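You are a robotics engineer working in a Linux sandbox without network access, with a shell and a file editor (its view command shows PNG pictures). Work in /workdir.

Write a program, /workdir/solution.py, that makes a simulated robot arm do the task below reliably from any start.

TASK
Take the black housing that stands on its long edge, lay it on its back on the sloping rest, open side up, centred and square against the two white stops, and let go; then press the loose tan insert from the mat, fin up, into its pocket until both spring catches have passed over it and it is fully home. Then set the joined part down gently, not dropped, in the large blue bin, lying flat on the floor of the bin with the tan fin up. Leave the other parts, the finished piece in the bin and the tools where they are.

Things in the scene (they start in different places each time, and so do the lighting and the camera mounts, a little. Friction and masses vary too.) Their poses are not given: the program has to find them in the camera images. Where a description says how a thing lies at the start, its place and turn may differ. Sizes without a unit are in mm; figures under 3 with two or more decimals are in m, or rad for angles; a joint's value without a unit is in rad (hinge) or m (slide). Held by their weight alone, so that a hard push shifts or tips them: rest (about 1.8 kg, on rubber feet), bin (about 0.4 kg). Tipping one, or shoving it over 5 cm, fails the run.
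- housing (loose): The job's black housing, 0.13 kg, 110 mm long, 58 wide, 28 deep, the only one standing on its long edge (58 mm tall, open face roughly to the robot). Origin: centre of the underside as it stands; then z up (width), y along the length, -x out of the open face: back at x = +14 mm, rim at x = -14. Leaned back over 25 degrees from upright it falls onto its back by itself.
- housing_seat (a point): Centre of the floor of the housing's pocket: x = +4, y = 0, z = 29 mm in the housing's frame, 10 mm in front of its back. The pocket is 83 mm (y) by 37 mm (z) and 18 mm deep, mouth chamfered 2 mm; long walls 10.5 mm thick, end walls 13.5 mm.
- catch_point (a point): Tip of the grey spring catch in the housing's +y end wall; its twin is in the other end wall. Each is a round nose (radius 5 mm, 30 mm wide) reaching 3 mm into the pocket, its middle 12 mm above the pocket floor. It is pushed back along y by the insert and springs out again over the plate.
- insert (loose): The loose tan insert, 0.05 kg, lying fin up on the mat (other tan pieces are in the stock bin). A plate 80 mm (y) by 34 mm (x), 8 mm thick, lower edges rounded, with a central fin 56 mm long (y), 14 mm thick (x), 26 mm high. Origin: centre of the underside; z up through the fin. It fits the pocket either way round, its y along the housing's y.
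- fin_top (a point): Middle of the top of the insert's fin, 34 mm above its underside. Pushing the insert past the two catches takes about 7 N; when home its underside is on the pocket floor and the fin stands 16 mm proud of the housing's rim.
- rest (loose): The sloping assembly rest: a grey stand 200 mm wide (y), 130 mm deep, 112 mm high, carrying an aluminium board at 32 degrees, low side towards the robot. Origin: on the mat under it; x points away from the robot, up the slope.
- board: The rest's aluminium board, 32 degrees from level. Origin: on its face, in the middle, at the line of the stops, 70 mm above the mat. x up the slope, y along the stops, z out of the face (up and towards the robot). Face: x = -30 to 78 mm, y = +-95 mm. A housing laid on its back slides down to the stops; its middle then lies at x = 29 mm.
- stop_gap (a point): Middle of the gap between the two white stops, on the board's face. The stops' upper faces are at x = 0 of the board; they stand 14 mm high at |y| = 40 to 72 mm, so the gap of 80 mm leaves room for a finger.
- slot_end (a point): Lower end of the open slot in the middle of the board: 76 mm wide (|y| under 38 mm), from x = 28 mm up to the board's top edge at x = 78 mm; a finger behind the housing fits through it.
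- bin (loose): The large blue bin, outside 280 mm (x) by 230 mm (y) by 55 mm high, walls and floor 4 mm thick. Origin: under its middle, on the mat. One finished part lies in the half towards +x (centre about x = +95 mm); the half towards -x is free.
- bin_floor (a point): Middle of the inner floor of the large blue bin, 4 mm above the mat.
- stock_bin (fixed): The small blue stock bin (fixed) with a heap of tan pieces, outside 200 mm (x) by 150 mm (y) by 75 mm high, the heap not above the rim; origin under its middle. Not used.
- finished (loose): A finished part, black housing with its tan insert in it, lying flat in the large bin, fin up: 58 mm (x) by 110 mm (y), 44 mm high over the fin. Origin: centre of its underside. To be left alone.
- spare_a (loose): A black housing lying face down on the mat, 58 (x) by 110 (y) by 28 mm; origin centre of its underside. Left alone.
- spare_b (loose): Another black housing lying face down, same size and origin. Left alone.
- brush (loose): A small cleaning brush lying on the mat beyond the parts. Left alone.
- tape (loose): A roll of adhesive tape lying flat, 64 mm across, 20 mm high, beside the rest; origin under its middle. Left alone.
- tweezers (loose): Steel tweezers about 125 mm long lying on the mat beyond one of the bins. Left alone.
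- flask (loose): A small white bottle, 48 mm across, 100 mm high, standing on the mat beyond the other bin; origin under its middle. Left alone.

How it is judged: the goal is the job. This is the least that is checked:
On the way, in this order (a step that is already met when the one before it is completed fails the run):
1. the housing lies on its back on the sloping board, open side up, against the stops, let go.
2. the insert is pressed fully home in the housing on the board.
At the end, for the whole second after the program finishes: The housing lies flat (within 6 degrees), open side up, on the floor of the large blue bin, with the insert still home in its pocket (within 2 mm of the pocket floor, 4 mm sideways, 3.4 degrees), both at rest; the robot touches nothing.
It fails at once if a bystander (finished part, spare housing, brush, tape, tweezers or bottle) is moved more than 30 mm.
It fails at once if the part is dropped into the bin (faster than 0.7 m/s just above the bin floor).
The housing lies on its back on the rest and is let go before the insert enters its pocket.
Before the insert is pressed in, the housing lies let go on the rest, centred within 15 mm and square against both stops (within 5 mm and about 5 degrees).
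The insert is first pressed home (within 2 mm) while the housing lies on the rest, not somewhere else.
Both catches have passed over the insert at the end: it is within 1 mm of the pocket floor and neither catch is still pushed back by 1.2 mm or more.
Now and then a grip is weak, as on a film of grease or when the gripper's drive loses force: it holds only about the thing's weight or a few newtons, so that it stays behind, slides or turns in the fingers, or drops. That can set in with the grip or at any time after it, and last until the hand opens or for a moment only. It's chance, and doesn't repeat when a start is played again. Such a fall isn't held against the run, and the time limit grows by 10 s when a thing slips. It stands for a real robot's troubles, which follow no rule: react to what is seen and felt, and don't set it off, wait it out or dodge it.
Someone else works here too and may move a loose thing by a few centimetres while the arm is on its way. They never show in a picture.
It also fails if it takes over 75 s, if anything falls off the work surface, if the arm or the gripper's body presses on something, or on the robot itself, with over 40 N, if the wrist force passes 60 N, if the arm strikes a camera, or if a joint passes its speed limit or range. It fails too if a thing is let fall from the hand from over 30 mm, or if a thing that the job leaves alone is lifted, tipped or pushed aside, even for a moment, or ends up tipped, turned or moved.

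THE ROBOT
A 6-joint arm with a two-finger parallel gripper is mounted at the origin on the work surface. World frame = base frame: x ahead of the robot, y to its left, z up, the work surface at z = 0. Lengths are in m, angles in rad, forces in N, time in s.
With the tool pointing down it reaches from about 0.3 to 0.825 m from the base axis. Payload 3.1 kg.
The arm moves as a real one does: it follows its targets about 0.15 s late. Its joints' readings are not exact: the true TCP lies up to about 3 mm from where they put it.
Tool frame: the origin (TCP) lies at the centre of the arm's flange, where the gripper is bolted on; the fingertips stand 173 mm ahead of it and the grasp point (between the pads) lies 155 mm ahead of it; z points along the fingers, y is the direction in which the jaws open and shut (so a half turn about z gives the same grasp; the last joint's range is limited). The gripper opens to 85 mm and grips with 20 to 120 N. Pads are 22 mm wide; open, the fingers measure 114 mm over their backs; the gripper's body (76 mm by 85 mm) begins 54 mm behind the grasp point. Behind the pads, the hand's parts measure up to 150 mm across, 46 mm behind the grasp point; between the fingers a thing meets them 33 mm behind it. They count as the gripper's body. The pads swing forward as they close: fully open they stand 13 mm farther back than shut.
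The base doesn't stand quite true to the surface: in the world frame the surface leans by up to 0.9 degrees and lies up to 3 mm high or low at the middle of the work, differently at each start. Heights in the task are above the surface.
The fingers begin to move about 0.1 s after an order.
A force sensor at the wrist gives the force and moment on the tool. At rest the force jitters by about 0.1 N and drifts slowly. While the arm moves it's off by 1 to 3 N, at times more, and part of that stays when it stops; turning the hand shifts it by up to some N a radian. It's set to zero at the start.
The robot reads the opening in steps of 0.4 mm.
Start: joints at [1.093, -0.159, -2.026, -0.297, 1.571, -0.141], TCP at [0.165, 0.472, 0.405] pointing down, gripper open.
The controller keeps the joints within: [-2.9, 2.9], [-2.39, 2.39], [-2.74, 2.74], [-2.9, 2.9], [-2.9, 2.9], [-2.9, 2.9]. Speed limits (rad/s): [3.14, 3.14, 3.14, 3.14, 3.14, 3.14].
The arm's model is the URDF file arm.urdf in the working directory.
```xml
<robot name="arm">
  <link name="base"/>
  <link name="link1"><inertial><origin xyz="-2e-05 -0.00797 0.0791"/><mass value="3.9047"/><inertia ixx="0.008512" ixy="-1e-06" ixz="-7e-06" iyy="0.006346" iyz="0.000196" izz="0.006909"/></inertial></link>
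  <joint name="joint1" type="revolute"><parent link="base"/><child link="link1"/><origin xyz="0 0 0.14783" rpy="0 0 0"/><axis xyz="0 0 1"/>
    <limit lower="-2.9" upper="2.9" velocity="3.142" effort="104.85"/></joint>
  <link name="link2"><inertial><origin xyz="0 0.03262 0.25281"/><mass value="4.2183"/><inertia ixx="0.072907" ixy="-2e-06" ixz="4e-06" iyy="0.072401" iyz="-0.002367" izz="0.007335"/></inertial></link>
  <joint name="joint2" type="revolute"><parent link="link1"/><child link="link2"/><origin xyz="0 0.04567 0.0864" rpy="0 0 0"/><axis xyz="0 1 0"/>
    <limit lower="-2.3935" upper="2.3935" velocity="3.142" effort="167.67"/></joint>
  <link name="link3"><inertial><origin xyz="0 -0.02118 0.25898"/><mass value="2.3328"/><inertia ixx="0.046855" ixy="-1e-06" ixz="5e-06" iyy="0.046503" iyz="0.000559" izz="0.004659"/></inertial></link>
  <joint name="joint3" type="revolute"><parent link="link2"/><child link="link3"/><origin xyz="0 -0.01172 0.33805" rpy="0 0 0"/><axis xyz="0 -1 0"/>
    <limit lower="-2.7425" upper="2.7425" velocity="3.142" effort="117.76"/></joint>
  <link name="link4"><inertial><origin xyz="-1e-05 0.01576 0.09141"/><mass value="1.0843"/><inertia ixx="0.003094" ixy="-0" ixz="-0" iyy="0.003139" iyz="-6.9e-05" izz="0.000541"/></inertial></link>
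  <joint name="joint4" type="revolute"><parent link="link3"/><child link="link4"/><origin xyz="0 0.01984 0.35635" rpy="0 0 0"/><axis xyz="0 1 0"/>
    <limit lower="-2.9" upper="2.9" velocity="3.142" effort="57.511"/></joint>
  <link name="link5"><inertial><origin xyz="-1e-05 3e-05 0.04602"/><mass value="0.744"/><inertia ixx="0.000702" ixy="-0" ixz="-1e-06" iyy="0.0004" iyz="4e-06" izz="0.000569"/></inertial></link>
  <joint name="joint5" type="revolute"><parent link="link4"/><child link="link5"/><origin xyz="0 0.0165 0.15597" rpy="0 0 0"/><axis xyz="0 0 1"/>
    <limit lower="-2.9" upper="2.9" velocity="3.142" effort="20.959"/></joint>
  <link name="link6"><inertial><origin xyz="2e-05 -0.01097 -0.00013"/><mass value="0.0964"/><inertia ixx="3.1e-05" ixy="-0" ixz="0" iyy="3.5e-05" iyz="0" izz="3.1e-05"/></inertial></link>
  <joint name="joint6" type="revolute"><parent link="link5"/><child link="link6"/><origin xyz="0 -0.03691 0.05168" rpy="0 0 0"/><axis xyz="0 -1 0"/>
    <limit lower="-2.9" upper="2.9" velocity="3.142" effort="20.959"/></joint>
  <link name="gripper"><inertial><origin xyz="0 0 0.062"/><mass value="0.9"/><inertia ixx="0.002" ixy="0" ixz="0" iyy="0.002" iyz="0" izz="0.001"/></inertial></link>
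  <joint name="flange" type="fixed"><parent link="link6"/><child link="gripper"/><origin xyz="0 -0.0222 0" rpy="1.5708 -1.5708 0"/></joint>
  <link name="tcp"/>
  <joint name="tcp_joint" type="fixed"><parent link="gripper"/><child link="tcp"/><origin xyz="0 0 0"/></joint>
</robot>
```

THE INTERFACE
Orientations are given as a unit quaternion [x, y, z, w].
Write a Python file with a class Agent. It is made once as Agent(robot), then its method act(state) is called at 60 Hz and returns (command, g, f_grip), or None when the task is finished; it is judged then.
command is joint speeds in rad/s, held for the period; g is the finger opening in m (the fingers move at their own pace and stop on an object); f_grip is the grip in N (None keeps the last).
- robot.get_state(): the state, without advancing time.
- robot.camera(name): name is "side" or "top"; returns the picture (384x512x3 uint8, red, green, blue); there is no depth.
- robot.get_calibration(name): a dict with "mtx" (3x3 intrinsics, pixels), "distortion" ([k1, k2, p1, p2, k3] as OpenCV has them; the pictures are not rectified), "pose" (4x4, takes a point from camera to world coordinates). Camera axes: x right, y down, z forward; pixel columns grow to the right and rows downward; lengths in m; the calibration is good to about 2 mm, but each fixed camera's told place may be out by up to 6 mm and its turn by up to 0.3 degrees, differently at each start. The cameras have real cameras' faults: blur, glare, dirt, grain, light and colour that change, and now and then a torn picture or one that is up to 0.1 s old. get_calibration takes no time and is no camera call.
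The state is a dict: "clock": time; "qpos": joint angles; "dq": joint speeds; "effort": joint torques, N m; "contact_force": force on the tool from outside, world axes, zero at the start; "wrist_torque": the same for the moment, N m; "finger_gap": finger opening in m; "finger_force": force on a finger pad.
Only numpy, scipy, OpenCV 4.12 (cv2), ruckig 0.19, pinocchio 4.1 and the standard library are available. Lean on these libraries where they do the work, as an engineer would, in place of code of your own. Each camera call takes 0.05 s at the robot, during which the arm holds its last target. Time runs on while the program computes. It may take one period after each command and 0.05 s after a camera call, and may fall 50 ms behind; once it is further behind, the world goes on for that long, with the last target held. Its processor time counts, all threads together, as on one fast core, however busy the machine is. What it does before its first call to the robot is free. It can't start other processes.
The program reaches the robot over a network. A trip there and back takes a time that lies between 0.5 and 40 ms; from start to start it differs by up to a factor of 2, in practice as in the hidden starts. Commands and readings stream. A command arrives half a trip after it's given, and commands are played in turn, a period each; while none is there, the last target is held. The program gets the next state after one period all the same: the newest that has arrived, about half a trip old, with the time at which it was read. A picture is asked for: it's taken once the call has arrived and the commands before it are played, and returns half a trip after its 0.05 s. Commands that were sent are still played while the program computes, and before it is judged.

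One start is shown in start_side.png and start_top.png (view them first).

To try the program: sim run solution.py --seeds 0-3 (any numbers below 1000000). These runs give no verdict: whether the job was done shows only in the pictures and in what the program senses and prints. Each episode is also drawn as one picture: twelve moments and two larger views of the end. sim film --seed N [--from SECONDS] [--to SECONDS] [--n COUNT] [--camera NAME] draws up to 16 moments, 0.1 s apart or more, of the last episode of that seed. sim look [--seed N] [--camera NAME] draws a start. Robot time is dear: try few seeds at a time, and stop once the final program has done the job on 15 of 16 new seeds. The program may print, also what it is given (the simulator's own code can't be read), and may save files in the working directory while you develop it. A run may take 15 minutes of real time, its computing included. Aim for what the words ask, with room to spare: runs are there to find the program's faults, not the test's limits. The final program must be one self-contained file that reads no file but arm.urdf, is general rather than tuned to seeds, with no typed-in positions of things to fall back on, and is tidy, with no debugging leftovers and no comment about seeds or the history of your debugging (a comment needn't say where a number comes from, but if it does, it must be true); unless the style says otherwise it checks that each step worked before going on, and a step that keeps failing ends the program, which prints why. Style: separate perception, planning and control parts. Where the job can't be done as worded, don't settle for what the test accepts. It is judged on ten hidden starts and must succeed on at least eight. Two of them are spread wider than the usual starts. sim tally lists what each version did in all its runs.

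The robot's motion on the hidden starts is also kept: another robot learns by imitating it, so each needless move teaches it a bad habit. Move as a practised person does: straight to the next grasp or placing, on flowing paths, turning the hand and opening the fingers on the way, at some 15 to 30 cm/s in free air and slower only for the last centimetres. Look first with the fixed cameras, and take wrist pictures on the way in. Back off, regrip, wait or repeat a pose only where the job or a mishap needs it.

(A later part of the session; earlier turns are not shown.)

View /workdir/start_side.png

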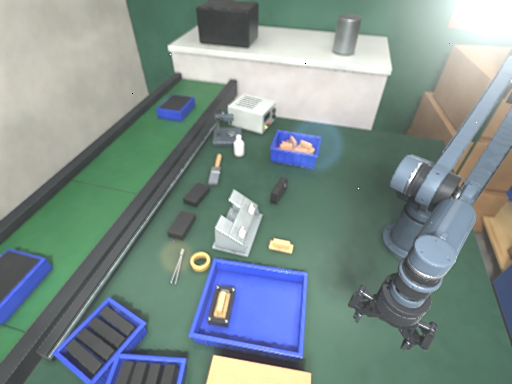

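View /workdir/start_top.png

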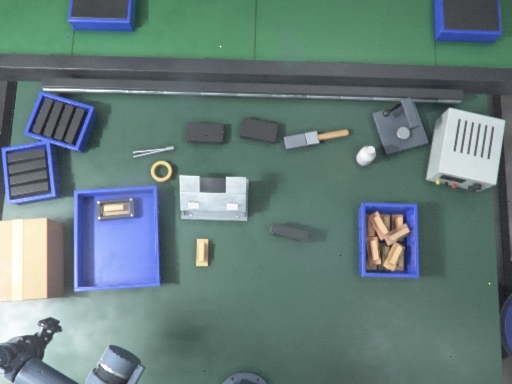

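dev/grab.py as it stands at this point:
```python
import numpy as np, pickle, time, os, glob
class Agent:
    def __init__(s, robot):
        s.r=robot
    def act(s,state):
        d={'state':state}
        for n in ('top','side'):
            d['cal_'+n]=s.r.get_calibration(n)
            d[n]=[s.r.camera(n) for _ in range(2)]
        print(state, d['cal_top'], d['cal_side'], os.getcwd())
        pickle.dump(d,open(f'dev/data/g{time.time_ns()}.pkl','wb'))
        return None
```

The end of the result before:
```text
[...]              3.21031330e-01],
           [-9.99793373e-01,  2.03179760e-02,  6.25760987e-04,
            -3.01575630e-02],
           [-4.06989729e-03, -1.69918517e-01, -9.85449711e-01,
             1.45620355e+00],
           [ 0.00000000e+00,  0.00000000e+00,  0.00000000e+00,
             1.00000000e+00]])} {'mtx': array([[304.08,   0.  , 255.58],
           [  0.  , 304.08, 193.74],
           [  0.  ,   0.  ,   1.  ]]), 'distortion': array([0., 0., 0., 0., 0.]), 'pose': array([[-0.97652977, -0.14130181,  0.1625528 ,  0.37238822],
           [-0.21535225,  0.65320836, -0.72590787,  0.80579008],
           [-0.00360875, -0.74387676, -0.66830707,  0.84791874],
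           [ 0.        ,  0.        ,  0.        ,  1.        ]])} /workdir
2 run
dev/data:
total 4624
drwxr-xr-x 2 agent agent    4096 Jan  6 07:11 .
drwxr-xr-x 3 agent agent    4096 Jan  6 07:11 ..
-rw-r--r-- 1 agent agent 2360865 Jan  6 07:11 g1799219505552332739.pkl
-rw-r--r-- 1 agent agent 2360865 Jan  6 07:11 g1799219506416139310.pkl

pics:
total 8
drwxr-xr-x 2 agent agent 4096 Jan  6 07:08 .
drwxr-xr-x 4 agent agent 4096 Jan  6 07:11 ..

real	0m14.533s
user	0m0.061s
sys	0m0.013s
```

```bash
cd /workdir; sed -i '/print(/d' dev/grab.py; time sim run dev/grab.py --seeds 2-19 | tail -3; ls pics; python -c "
import cv2,glob,pickle,numpy as np
D=[pickle.load(open(f,'rb')) for f in sorted(glob.glob('dev/data/g*.pkl'))]
for n in ['top','side']:
  for k in range(2):
    ims=[d[n][0][:,:,::-1] for d in D[k*12:k*12+12]]
    while len(ims)<12: ims.append(ims[0]*0)
    cv2.imwrite(f'/tmp/m_{n}{k}.png',np.vstack([np.hstack(ims[i*4:i*4+4]) for i in range(3)]))
"
```

View /tmp/m_top0.png

View /tmp/m_side0.png

View /tmp/m_top1.png

```text
seed 19: ran (1.52 s)
  peaks (forces smoothed over 0.04 s; joint_speed as a share of its limit): {'wrist_N': 0.02, 'joint_speed': 0.0}
18 run

real	1m5.333s
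user	0m0.076s
sys	0m0.012s
```

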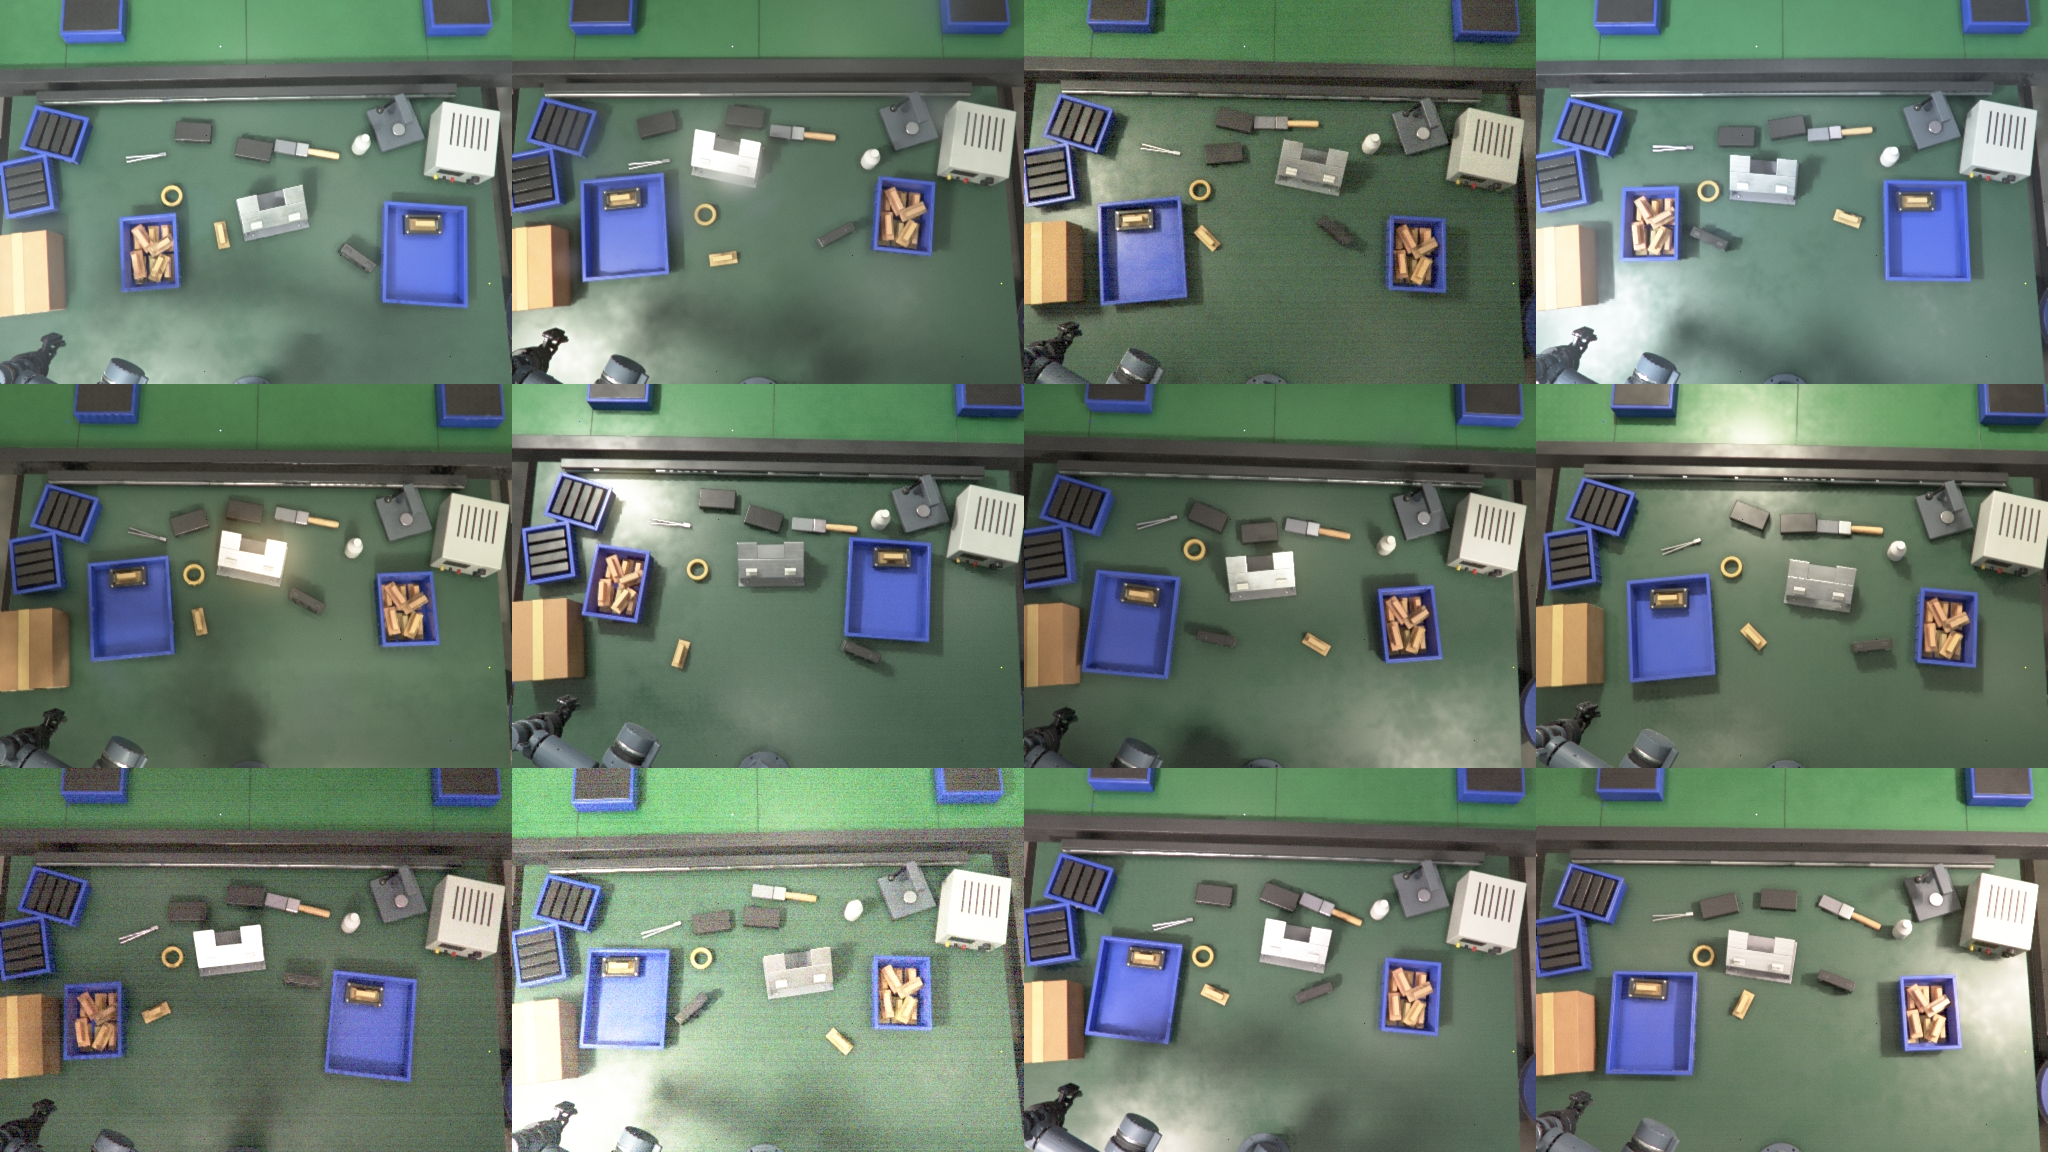

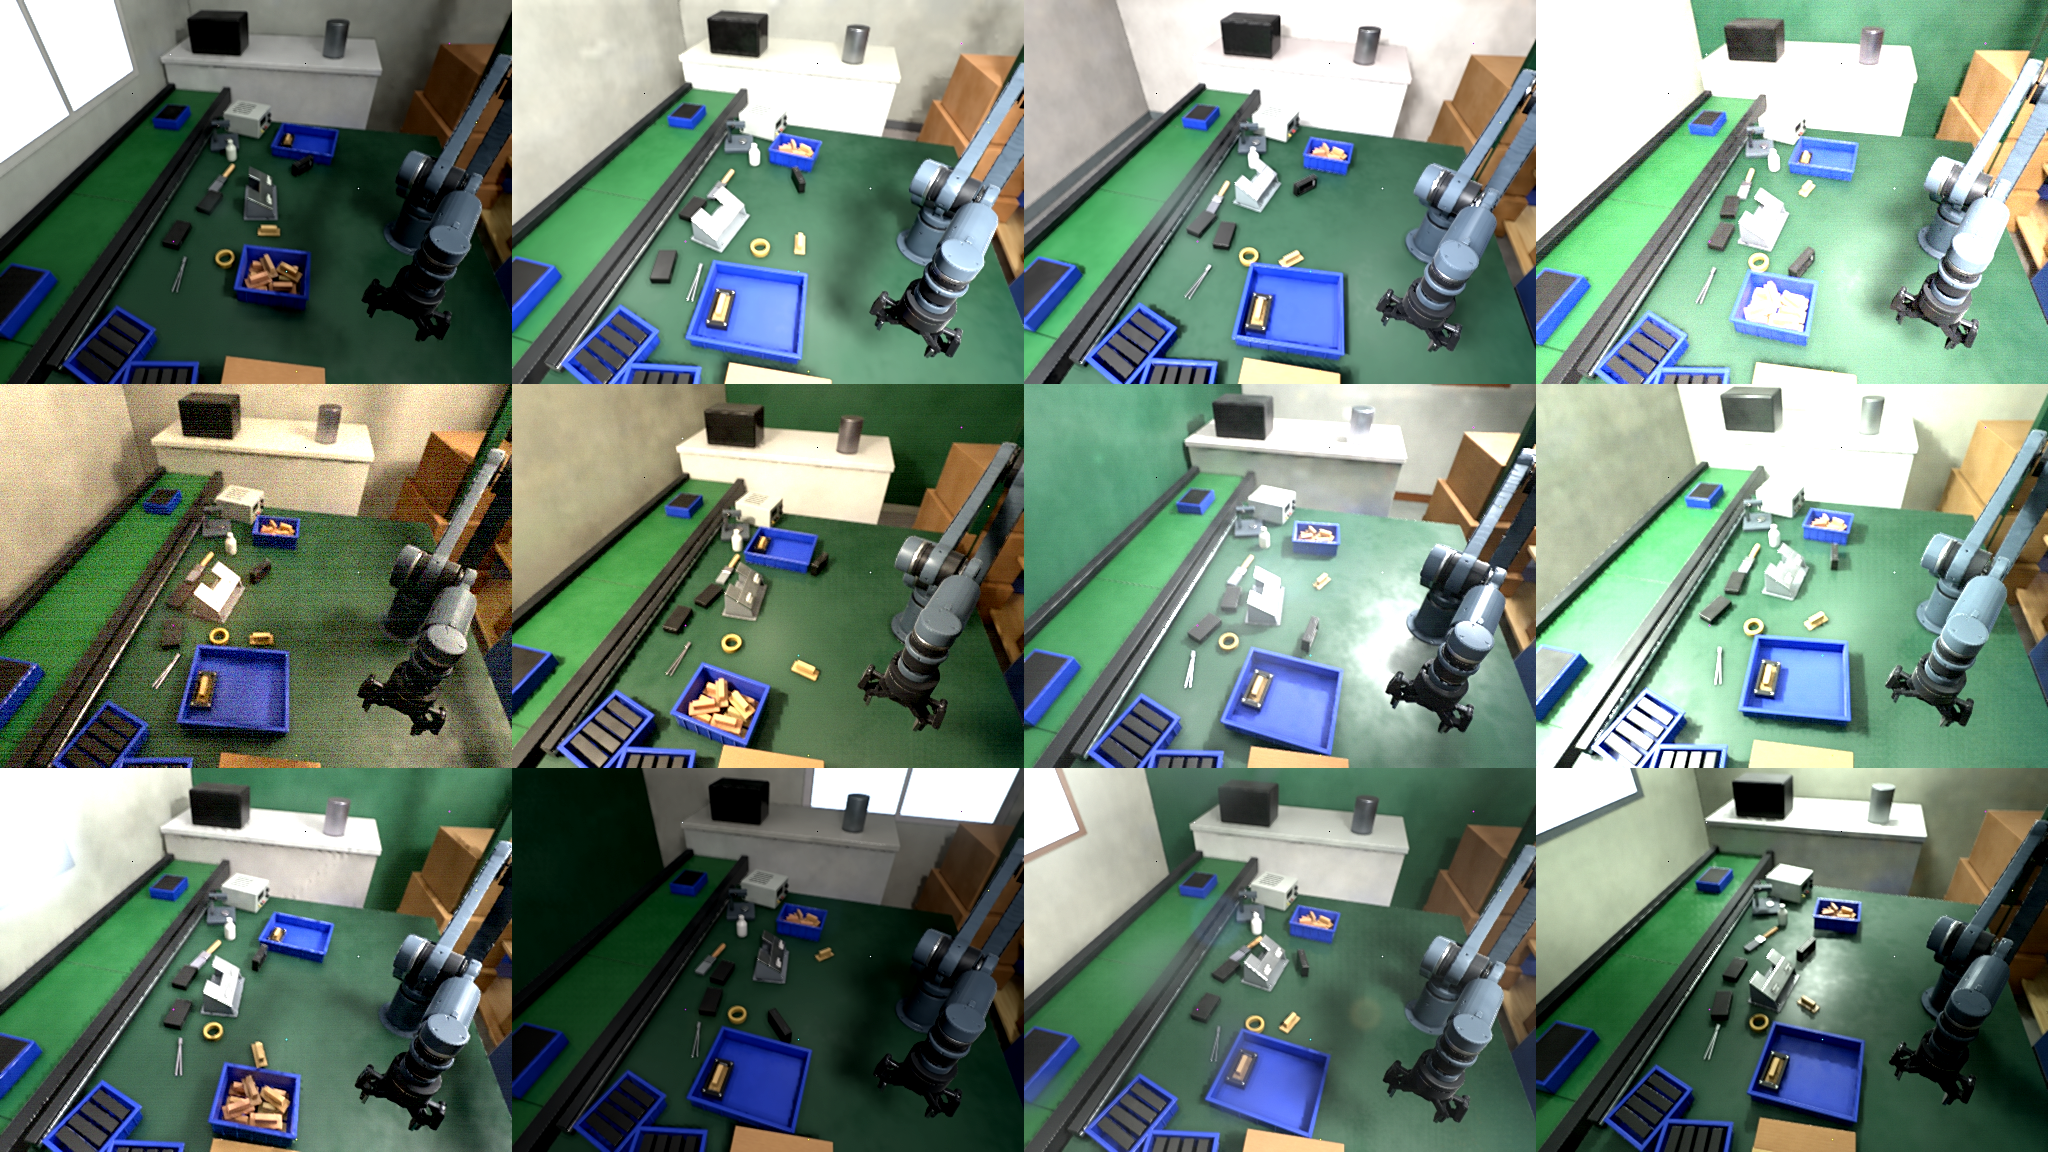

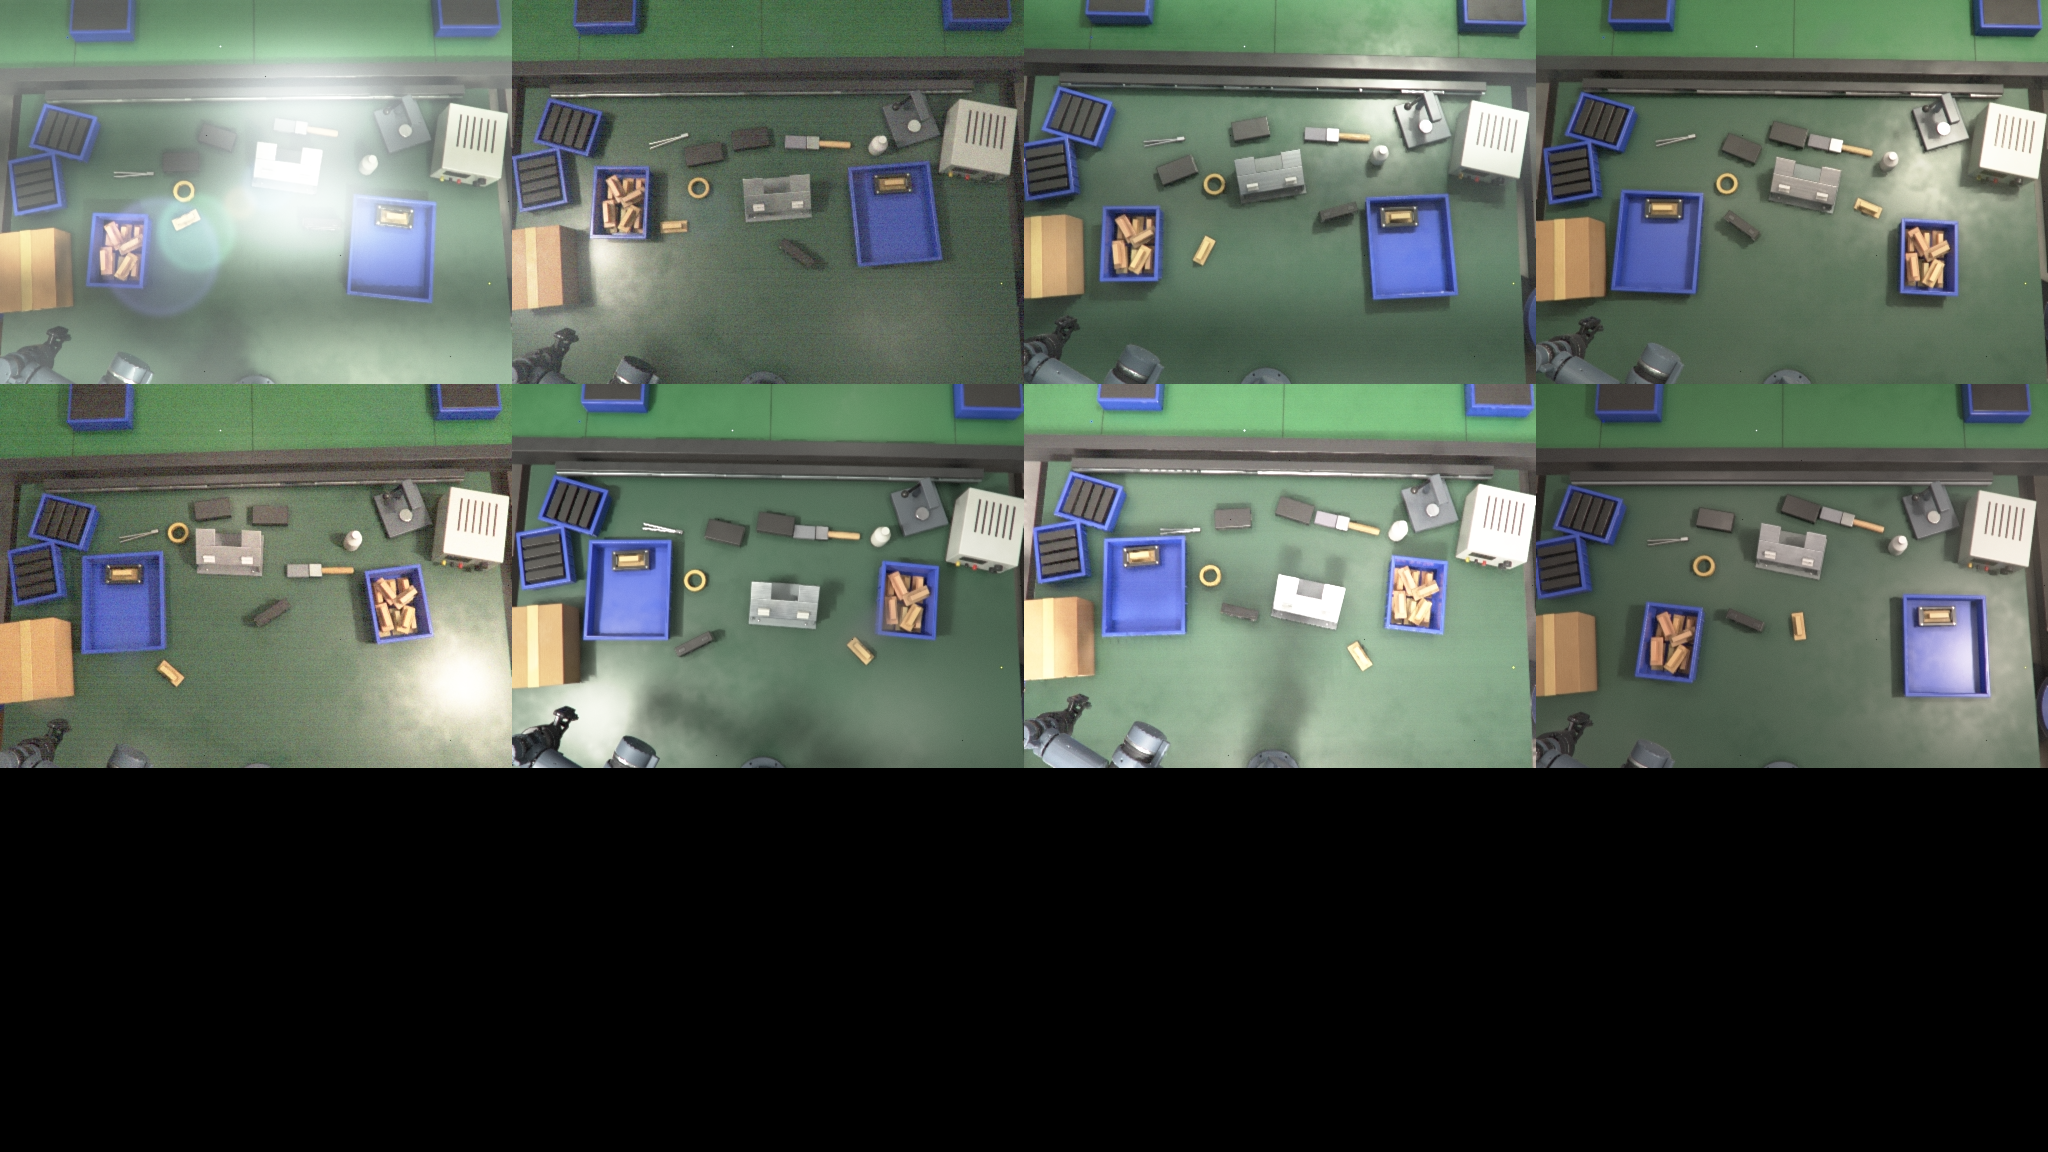

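```bash
cd /workdir; cat > dev/feat.py <<'E'
import cv2,glob,pickle,numpy as np
D=[pickle.load(open(f,'rb')) for f in sorted(glob.glob('dev/data/g*.pkl'))]
for n,seeds,roi in [('top',[2,9,12,13,4],(100,290,130,400)),('side',[0,3,4,9,11],(130,320,150,420))]:
  rows=[]
  for s in seeds:
    im=D[s][n][0].astype(np.float32)[roi[0]:roi[1],roi[2]:roi[3]]
    g=cv2.GaussianBlur(im,(0,0),0.8)
    l=np.log(g+12)
    def v(a):
        lo,hi=np.percentile(a,[0.5,99.5]); return np.repeat(np.clip((a-lo)/(hi-lo)*255,0,255)[...,None],3,2)
    rows.append(np.hstack([im[...,::-1],v(g[...,0]-g[...,1]),v(l[...,0]+l[...,2]-2*l[...,1]),v(l[...,0]-l[...,2]),v(l.sum(2))]))
  cv2.imwrite(f'/tmp/f_{n}.png',cv2.resize(np.vstack(rows),None,fx=1.5,fy=1.5,interpolation=cv2.INTER_CUBIC))
E
python dev/feat.py
```

View /tmp/f_top.png

View /tmp/f_side.png

```text
[ WARN:0@1.140] global loadsave.cpp:1063 imwrite_ Unsupported depth image for selected encoder is fallbacked to CV_8U.
```

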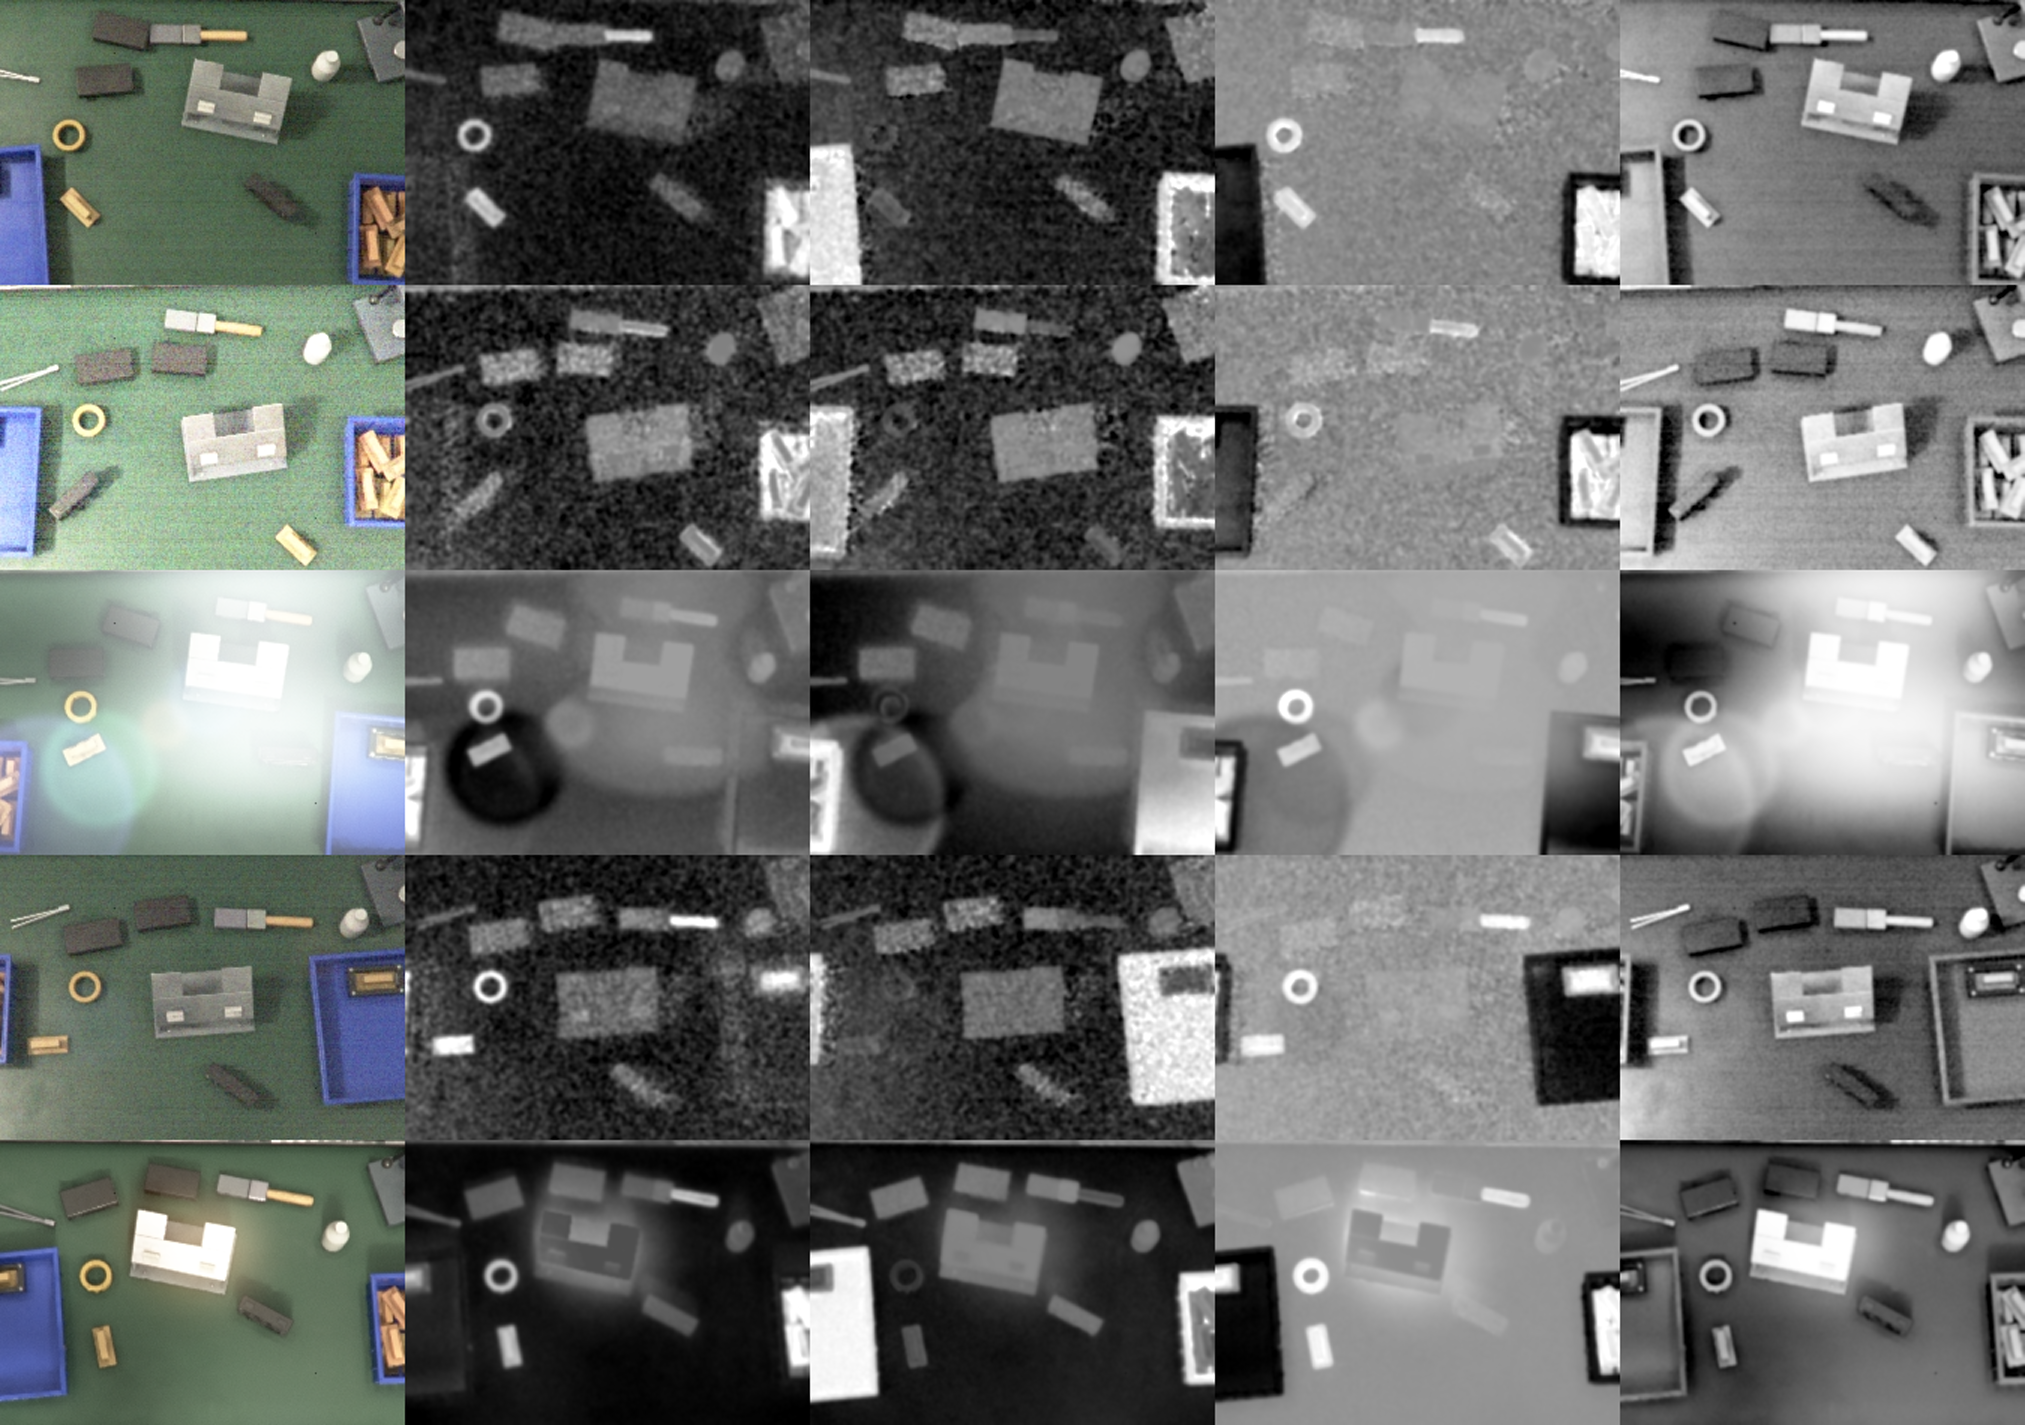

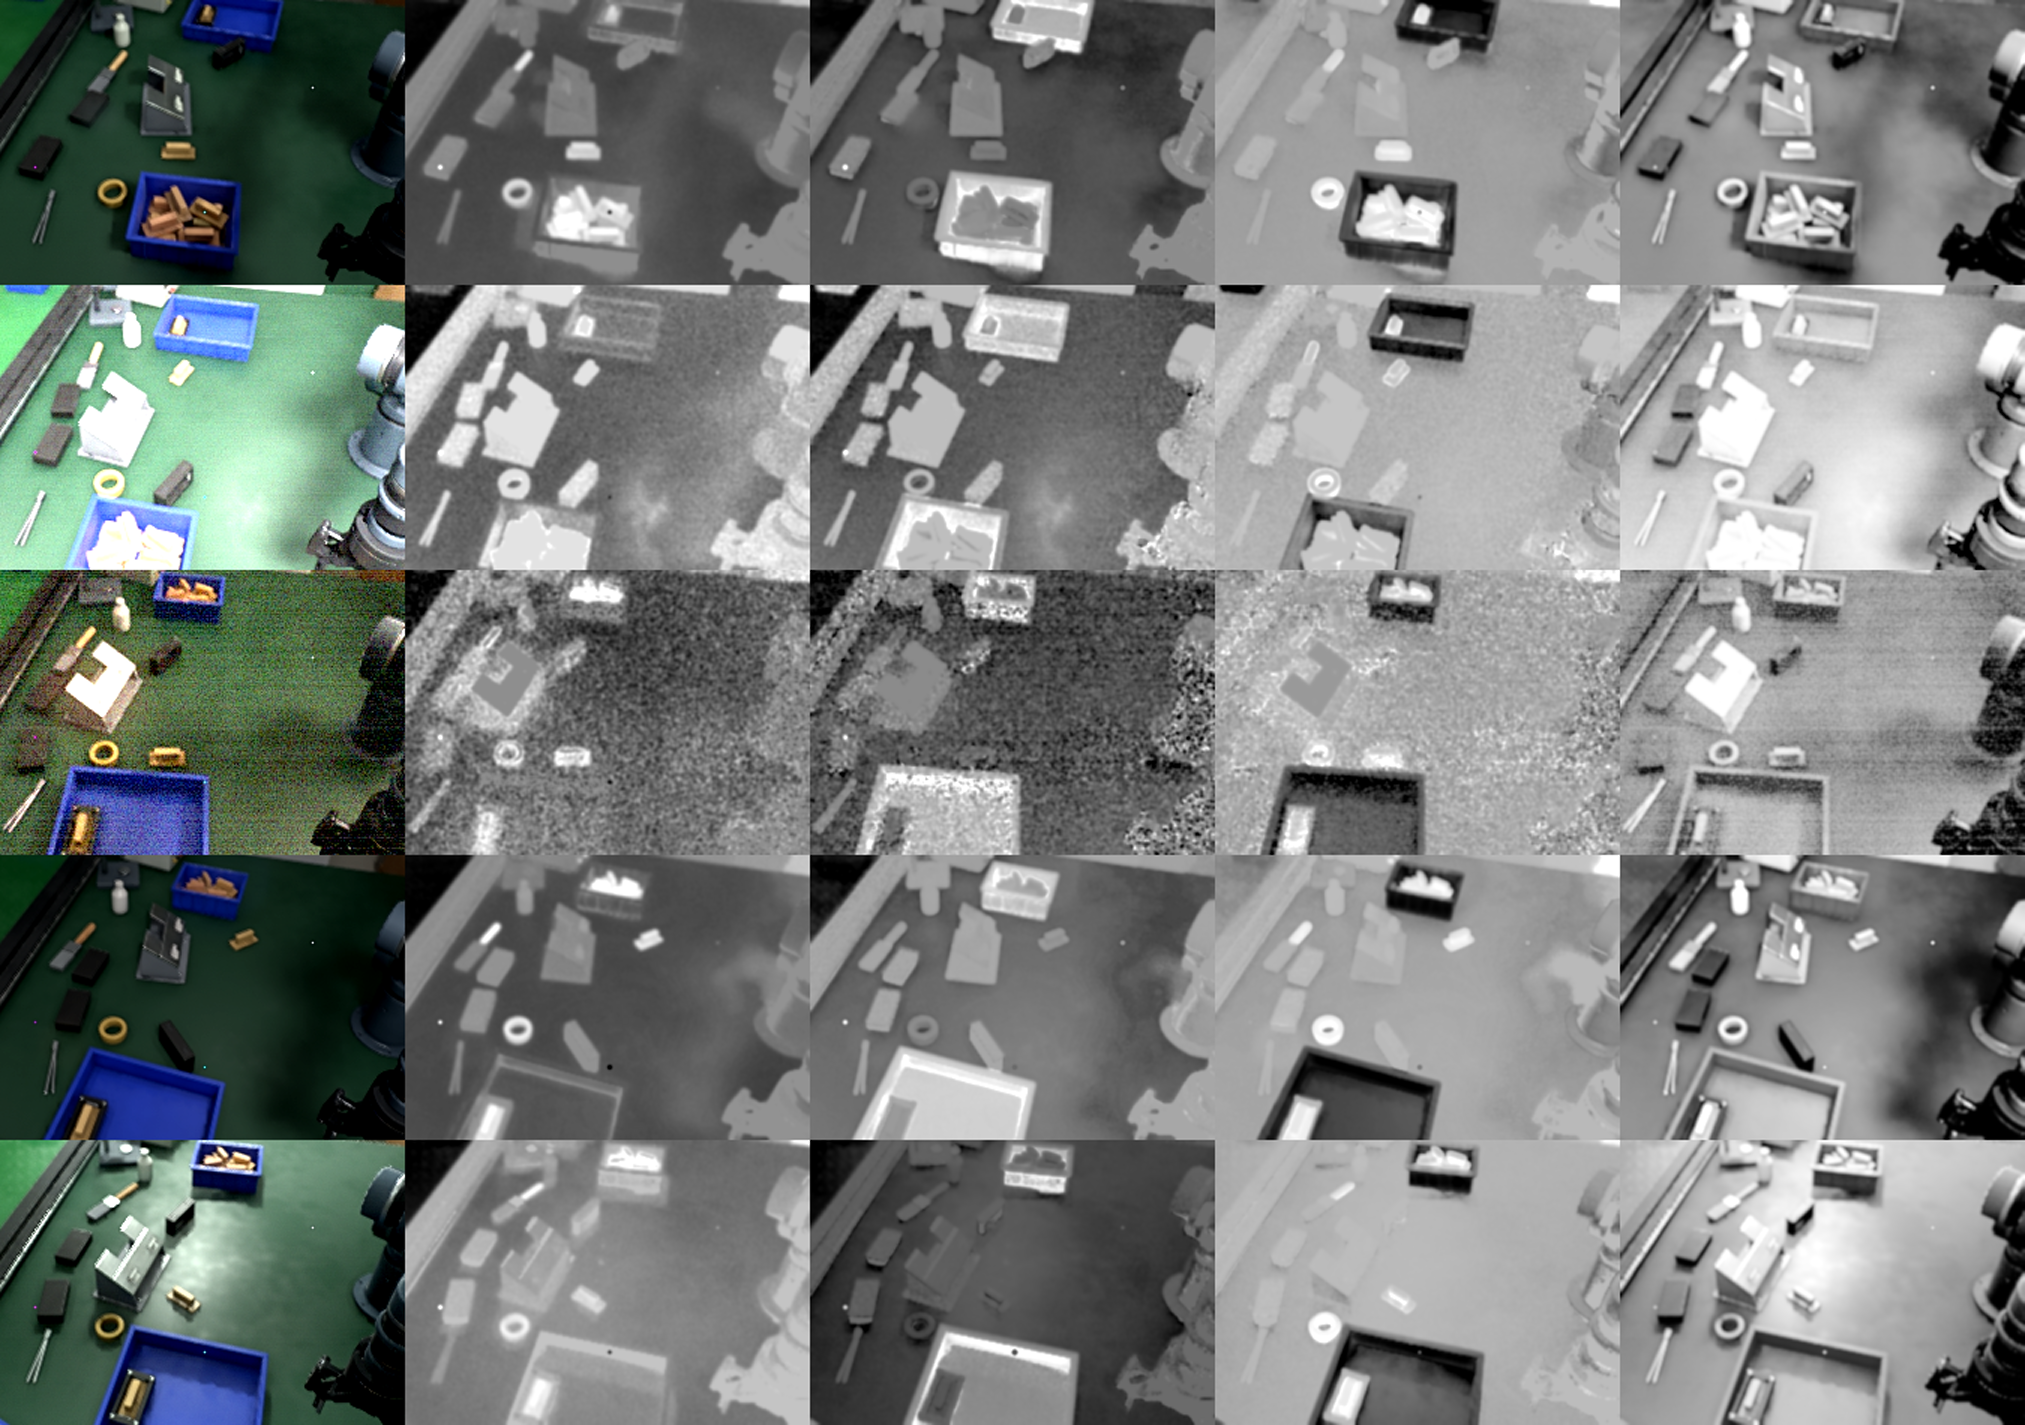

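```bash
cd /workdir; cat > dev/kin.py <<'E'
import pinocchio as pin, numpy as np
from scipy.spatial.transform import Rotation as R
np.set_printoptions(precision=3,suppress=True)
m=pin.buildModelFromUrdf('arm.urdf');d=m.createData();f=m.getFrameId('tcp')
q0=np.array([1.093,-0.159,-2.026,-0.297,1.571,-0.141])
pin.framesForwardKinematics(m,d,q0);print(d.oMf[f].homogeneous);print([d.oMi[i].translation for i in range(7)])
def ik(T,q):
    q=q.copy()
    for i in range(200):
        pin.framesForwardKinematics(m,d,q);e=pin.log6(d.oMf[f].inverse()*pin.SE3(T)).vector
        J=pin.computeFrameJacobian(m,d,q,f);q+=0.5*np.linalg.solve(J.T@J+1e-4*np.eye(6),J.T@e)
    return q,np.linalg.norm(e)
for bx in (0.48,0.55,0.6,0.65,0.69,0.72):
  for lean in (30,35,40,45,58,-32):
    Rl=R.from_euler('y',lean,degrees=True).as_matrix()
    T=np.eye(4);T[:3,:3]=Rl@np.array([[0,1,0],[1,0,0],[0,0,-1.]])
    T[:3,3]=np.array([bx+0.005,0,0.073])+Rl@np.array([-0.014,0,0.04+0.173+0.02]) if lean>0 else np.array([bx,0,0.07])+Rl@np.array([.029,0,.031+.173])
    print(bx,lean,*ik(T,np.array([0,.3,-1.5,-.3,1.57,0])))
E
python dev/kin.py; python -c "
import cv2,glob,pickle,numpy as np
D=[pickle.load(open(f,'rb')) for f in sorted(glob.glob('dev/data/g*.pkl'))]
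ims=[]
for s,n,c in [(5,'side',(232,207)),(7,'side',(248,188)),(6,'side',(242,212)),(1,'side',(208,220)),(7,'top',(285,202)),(5,'top',(258,180)),(19,'top',(255,167)),(14,'top',(246,177))]:
    im=np.mean(D[s][n],0).astype(np.uint8)[c[1]-42:c[1]+42,c[0]-42:c[0]+42,::-1]
    ims.append(cv2.resize(im,None,fx=6,fy=6,interpolation=cv2.INTER_CUBIC))
cv2.imwrite('/tmp/a.png',np.vstack([np.hstack(ims[:4]),np.hstack(ims[4:])]))"
```

View /tmp/a.png

```text
[[ 0.33   0.944  0.     0.165]
 [ 0.944 -0.33   0.001  0.472]
 [ 0.001 -0.    -1.     0.405]
 [ 0.     0.     0.     1.   ]]
[array([0., 0., 0.]), array([0.   , 0.   , 0.148]), array([-0.041,  0.021,  0.234]), array([-0.055, -0.032,  0.568]), array([0.084, 0.28 , 0.464]), array([0.141, 0.426, 0.464]), array([0.165, 0.472, 0.427])]
0.48 30 [-0.114  0.299 -1.618  0.174  1.514 -1.669] 1.8448649148266563e-16
0.48 35 [-0.11   0.386 -1.494  0.299  1.508 -1.661] 2.2377458498545257e-16
0.48 40 [-0.106  0.478 -1.364  0.424  1.502 -1.652] 2.3223852973374783e-16
0.48 45 [-0.103  0.576 -1.227  0.551  1.498 -1.644] 5.807046116045408e-17
0.48 58 [-0.097  0.864 -0.813  0.903  1.489 -1.622] 9.976055034402694e-17
0.48 -32 [-0.194  0.359 -2.606 -1.944  1.673 -1.736] 2.7211102126937375e-16
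0.55 30 [-0.102  0.499 -1.341  0.252  1.52  -1.659] 1.2536266917946359e-16
0.55 35 [-0.099  0.593 -1.191  0.395  1.514 -1.652] 2.0361470343671894e-16
0.55 40 [-0.096  0.697 -1.027  0.542  1.509 -1.645] 2.461281865873774e-16
0.55 45 [-0.094  0.815 -0.84   0.699  1.505 -1.637] 1.0814195180441452e-16
0.55 58 [-0.089  1.339  0.055  1.296  1.495 -1.618] 0.012822063860360389
0.55 -32 [-0.162  0.445 -2.391 -1.818  1.656 -1.709] 2.9269500853643505e-16
0.6 30 [-0.095  0.653 -1.105  0.335  1.523 -1.653] 2.882509043635359e-16
0.6 35 [-0.092  0.762 -0.921  0.497  1.518 -1.647] 2.701685766883934e-16
0.6 40 [-0.09   0.893 -0.699  0.675  1.513 -1.64 ] 2.637727257909815e-16
0.6 45 [-0.088  1.076 -0.379  0.899  1.509 -1.633] 1.4716966425783036e-16
0.6 58 [-0.084  1.48   0.295  1.395  1.499 -1.616] 0.0673166538391659
0.6 -32 [-0.145  0.515 -2.232 -1.731  1.648 -1.694] 2.8825296355497155e-16
0.65 30 [-0.089  0.834 -0.807  0.452  1.526 -1.648] 3.2766965964540196e-16
0.65 35 [-0.087  0.986 -0.534  0.66   1.521 -1.642] 2.1881545031780714e-16
0.65 40 [-0.085  1.242 -0.062  0.962  1.516 -1.636] 0.006157112662130062
0.65 45 [-0.083  1.123 -0.328  0.902  1.512 -1.63 ] 0.07136423987332181
0.65 58 [-0.079  1.077 -0.524  0.98   1.504 -1.613] 0.21102302142936238
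0.65 -32 [-0.132  0.592 -2.067 -1.643  1.64  -1.683] 2.531505912622656e-16
0.69 30 [-0.085  1.036 -0.45   0.606  1.528 -1.644] 2.15153911982561e-16
0.69 35 [-0.083  1.302  0.047  0.925  1.523 -1.639] 0.016365236349691375
0.69 40 [-0.081  1.254 -0.07   0.942  1.519 -1.633] 0.0622173151546375
0.69 45 [-0.079  1.201 -0.203  0.95   1.515 -1.627] 0.08860306750871402
0.69 58 [-0.075  0.665 -1.366  0.549  1.507 -1.611] 0.5335927157473909
0.69 -32 [-0.123  0.657 -1.929 -1.571  1.636 -1.675] 2.406714915112315e-16
0.72 30 [-0.082  1.319  0.076  0.849  1.53  -1.642] 0.012700506019741042
0.72 35 [-0.08   1.474  0.361  1.065  1.525 -1.637] 0.04630681672700746
0.72 40 [-0.078  1.134 -0.328  0.805  1.521 -1.631] 0.1277043023402798
0.72 45 [-0.079  0.291 -1.993  0.065  1.515 -1.627] 0.10379809086329081
0.72 58 [-0.073  1.17  -0.372  1.039  1.509 -1.61 ] 0.20941166994690213
0.72 -32 [-0.116  0.709 -1.821 -1.515  1.632 -1.67 ] 2.141206886273601e-16
```

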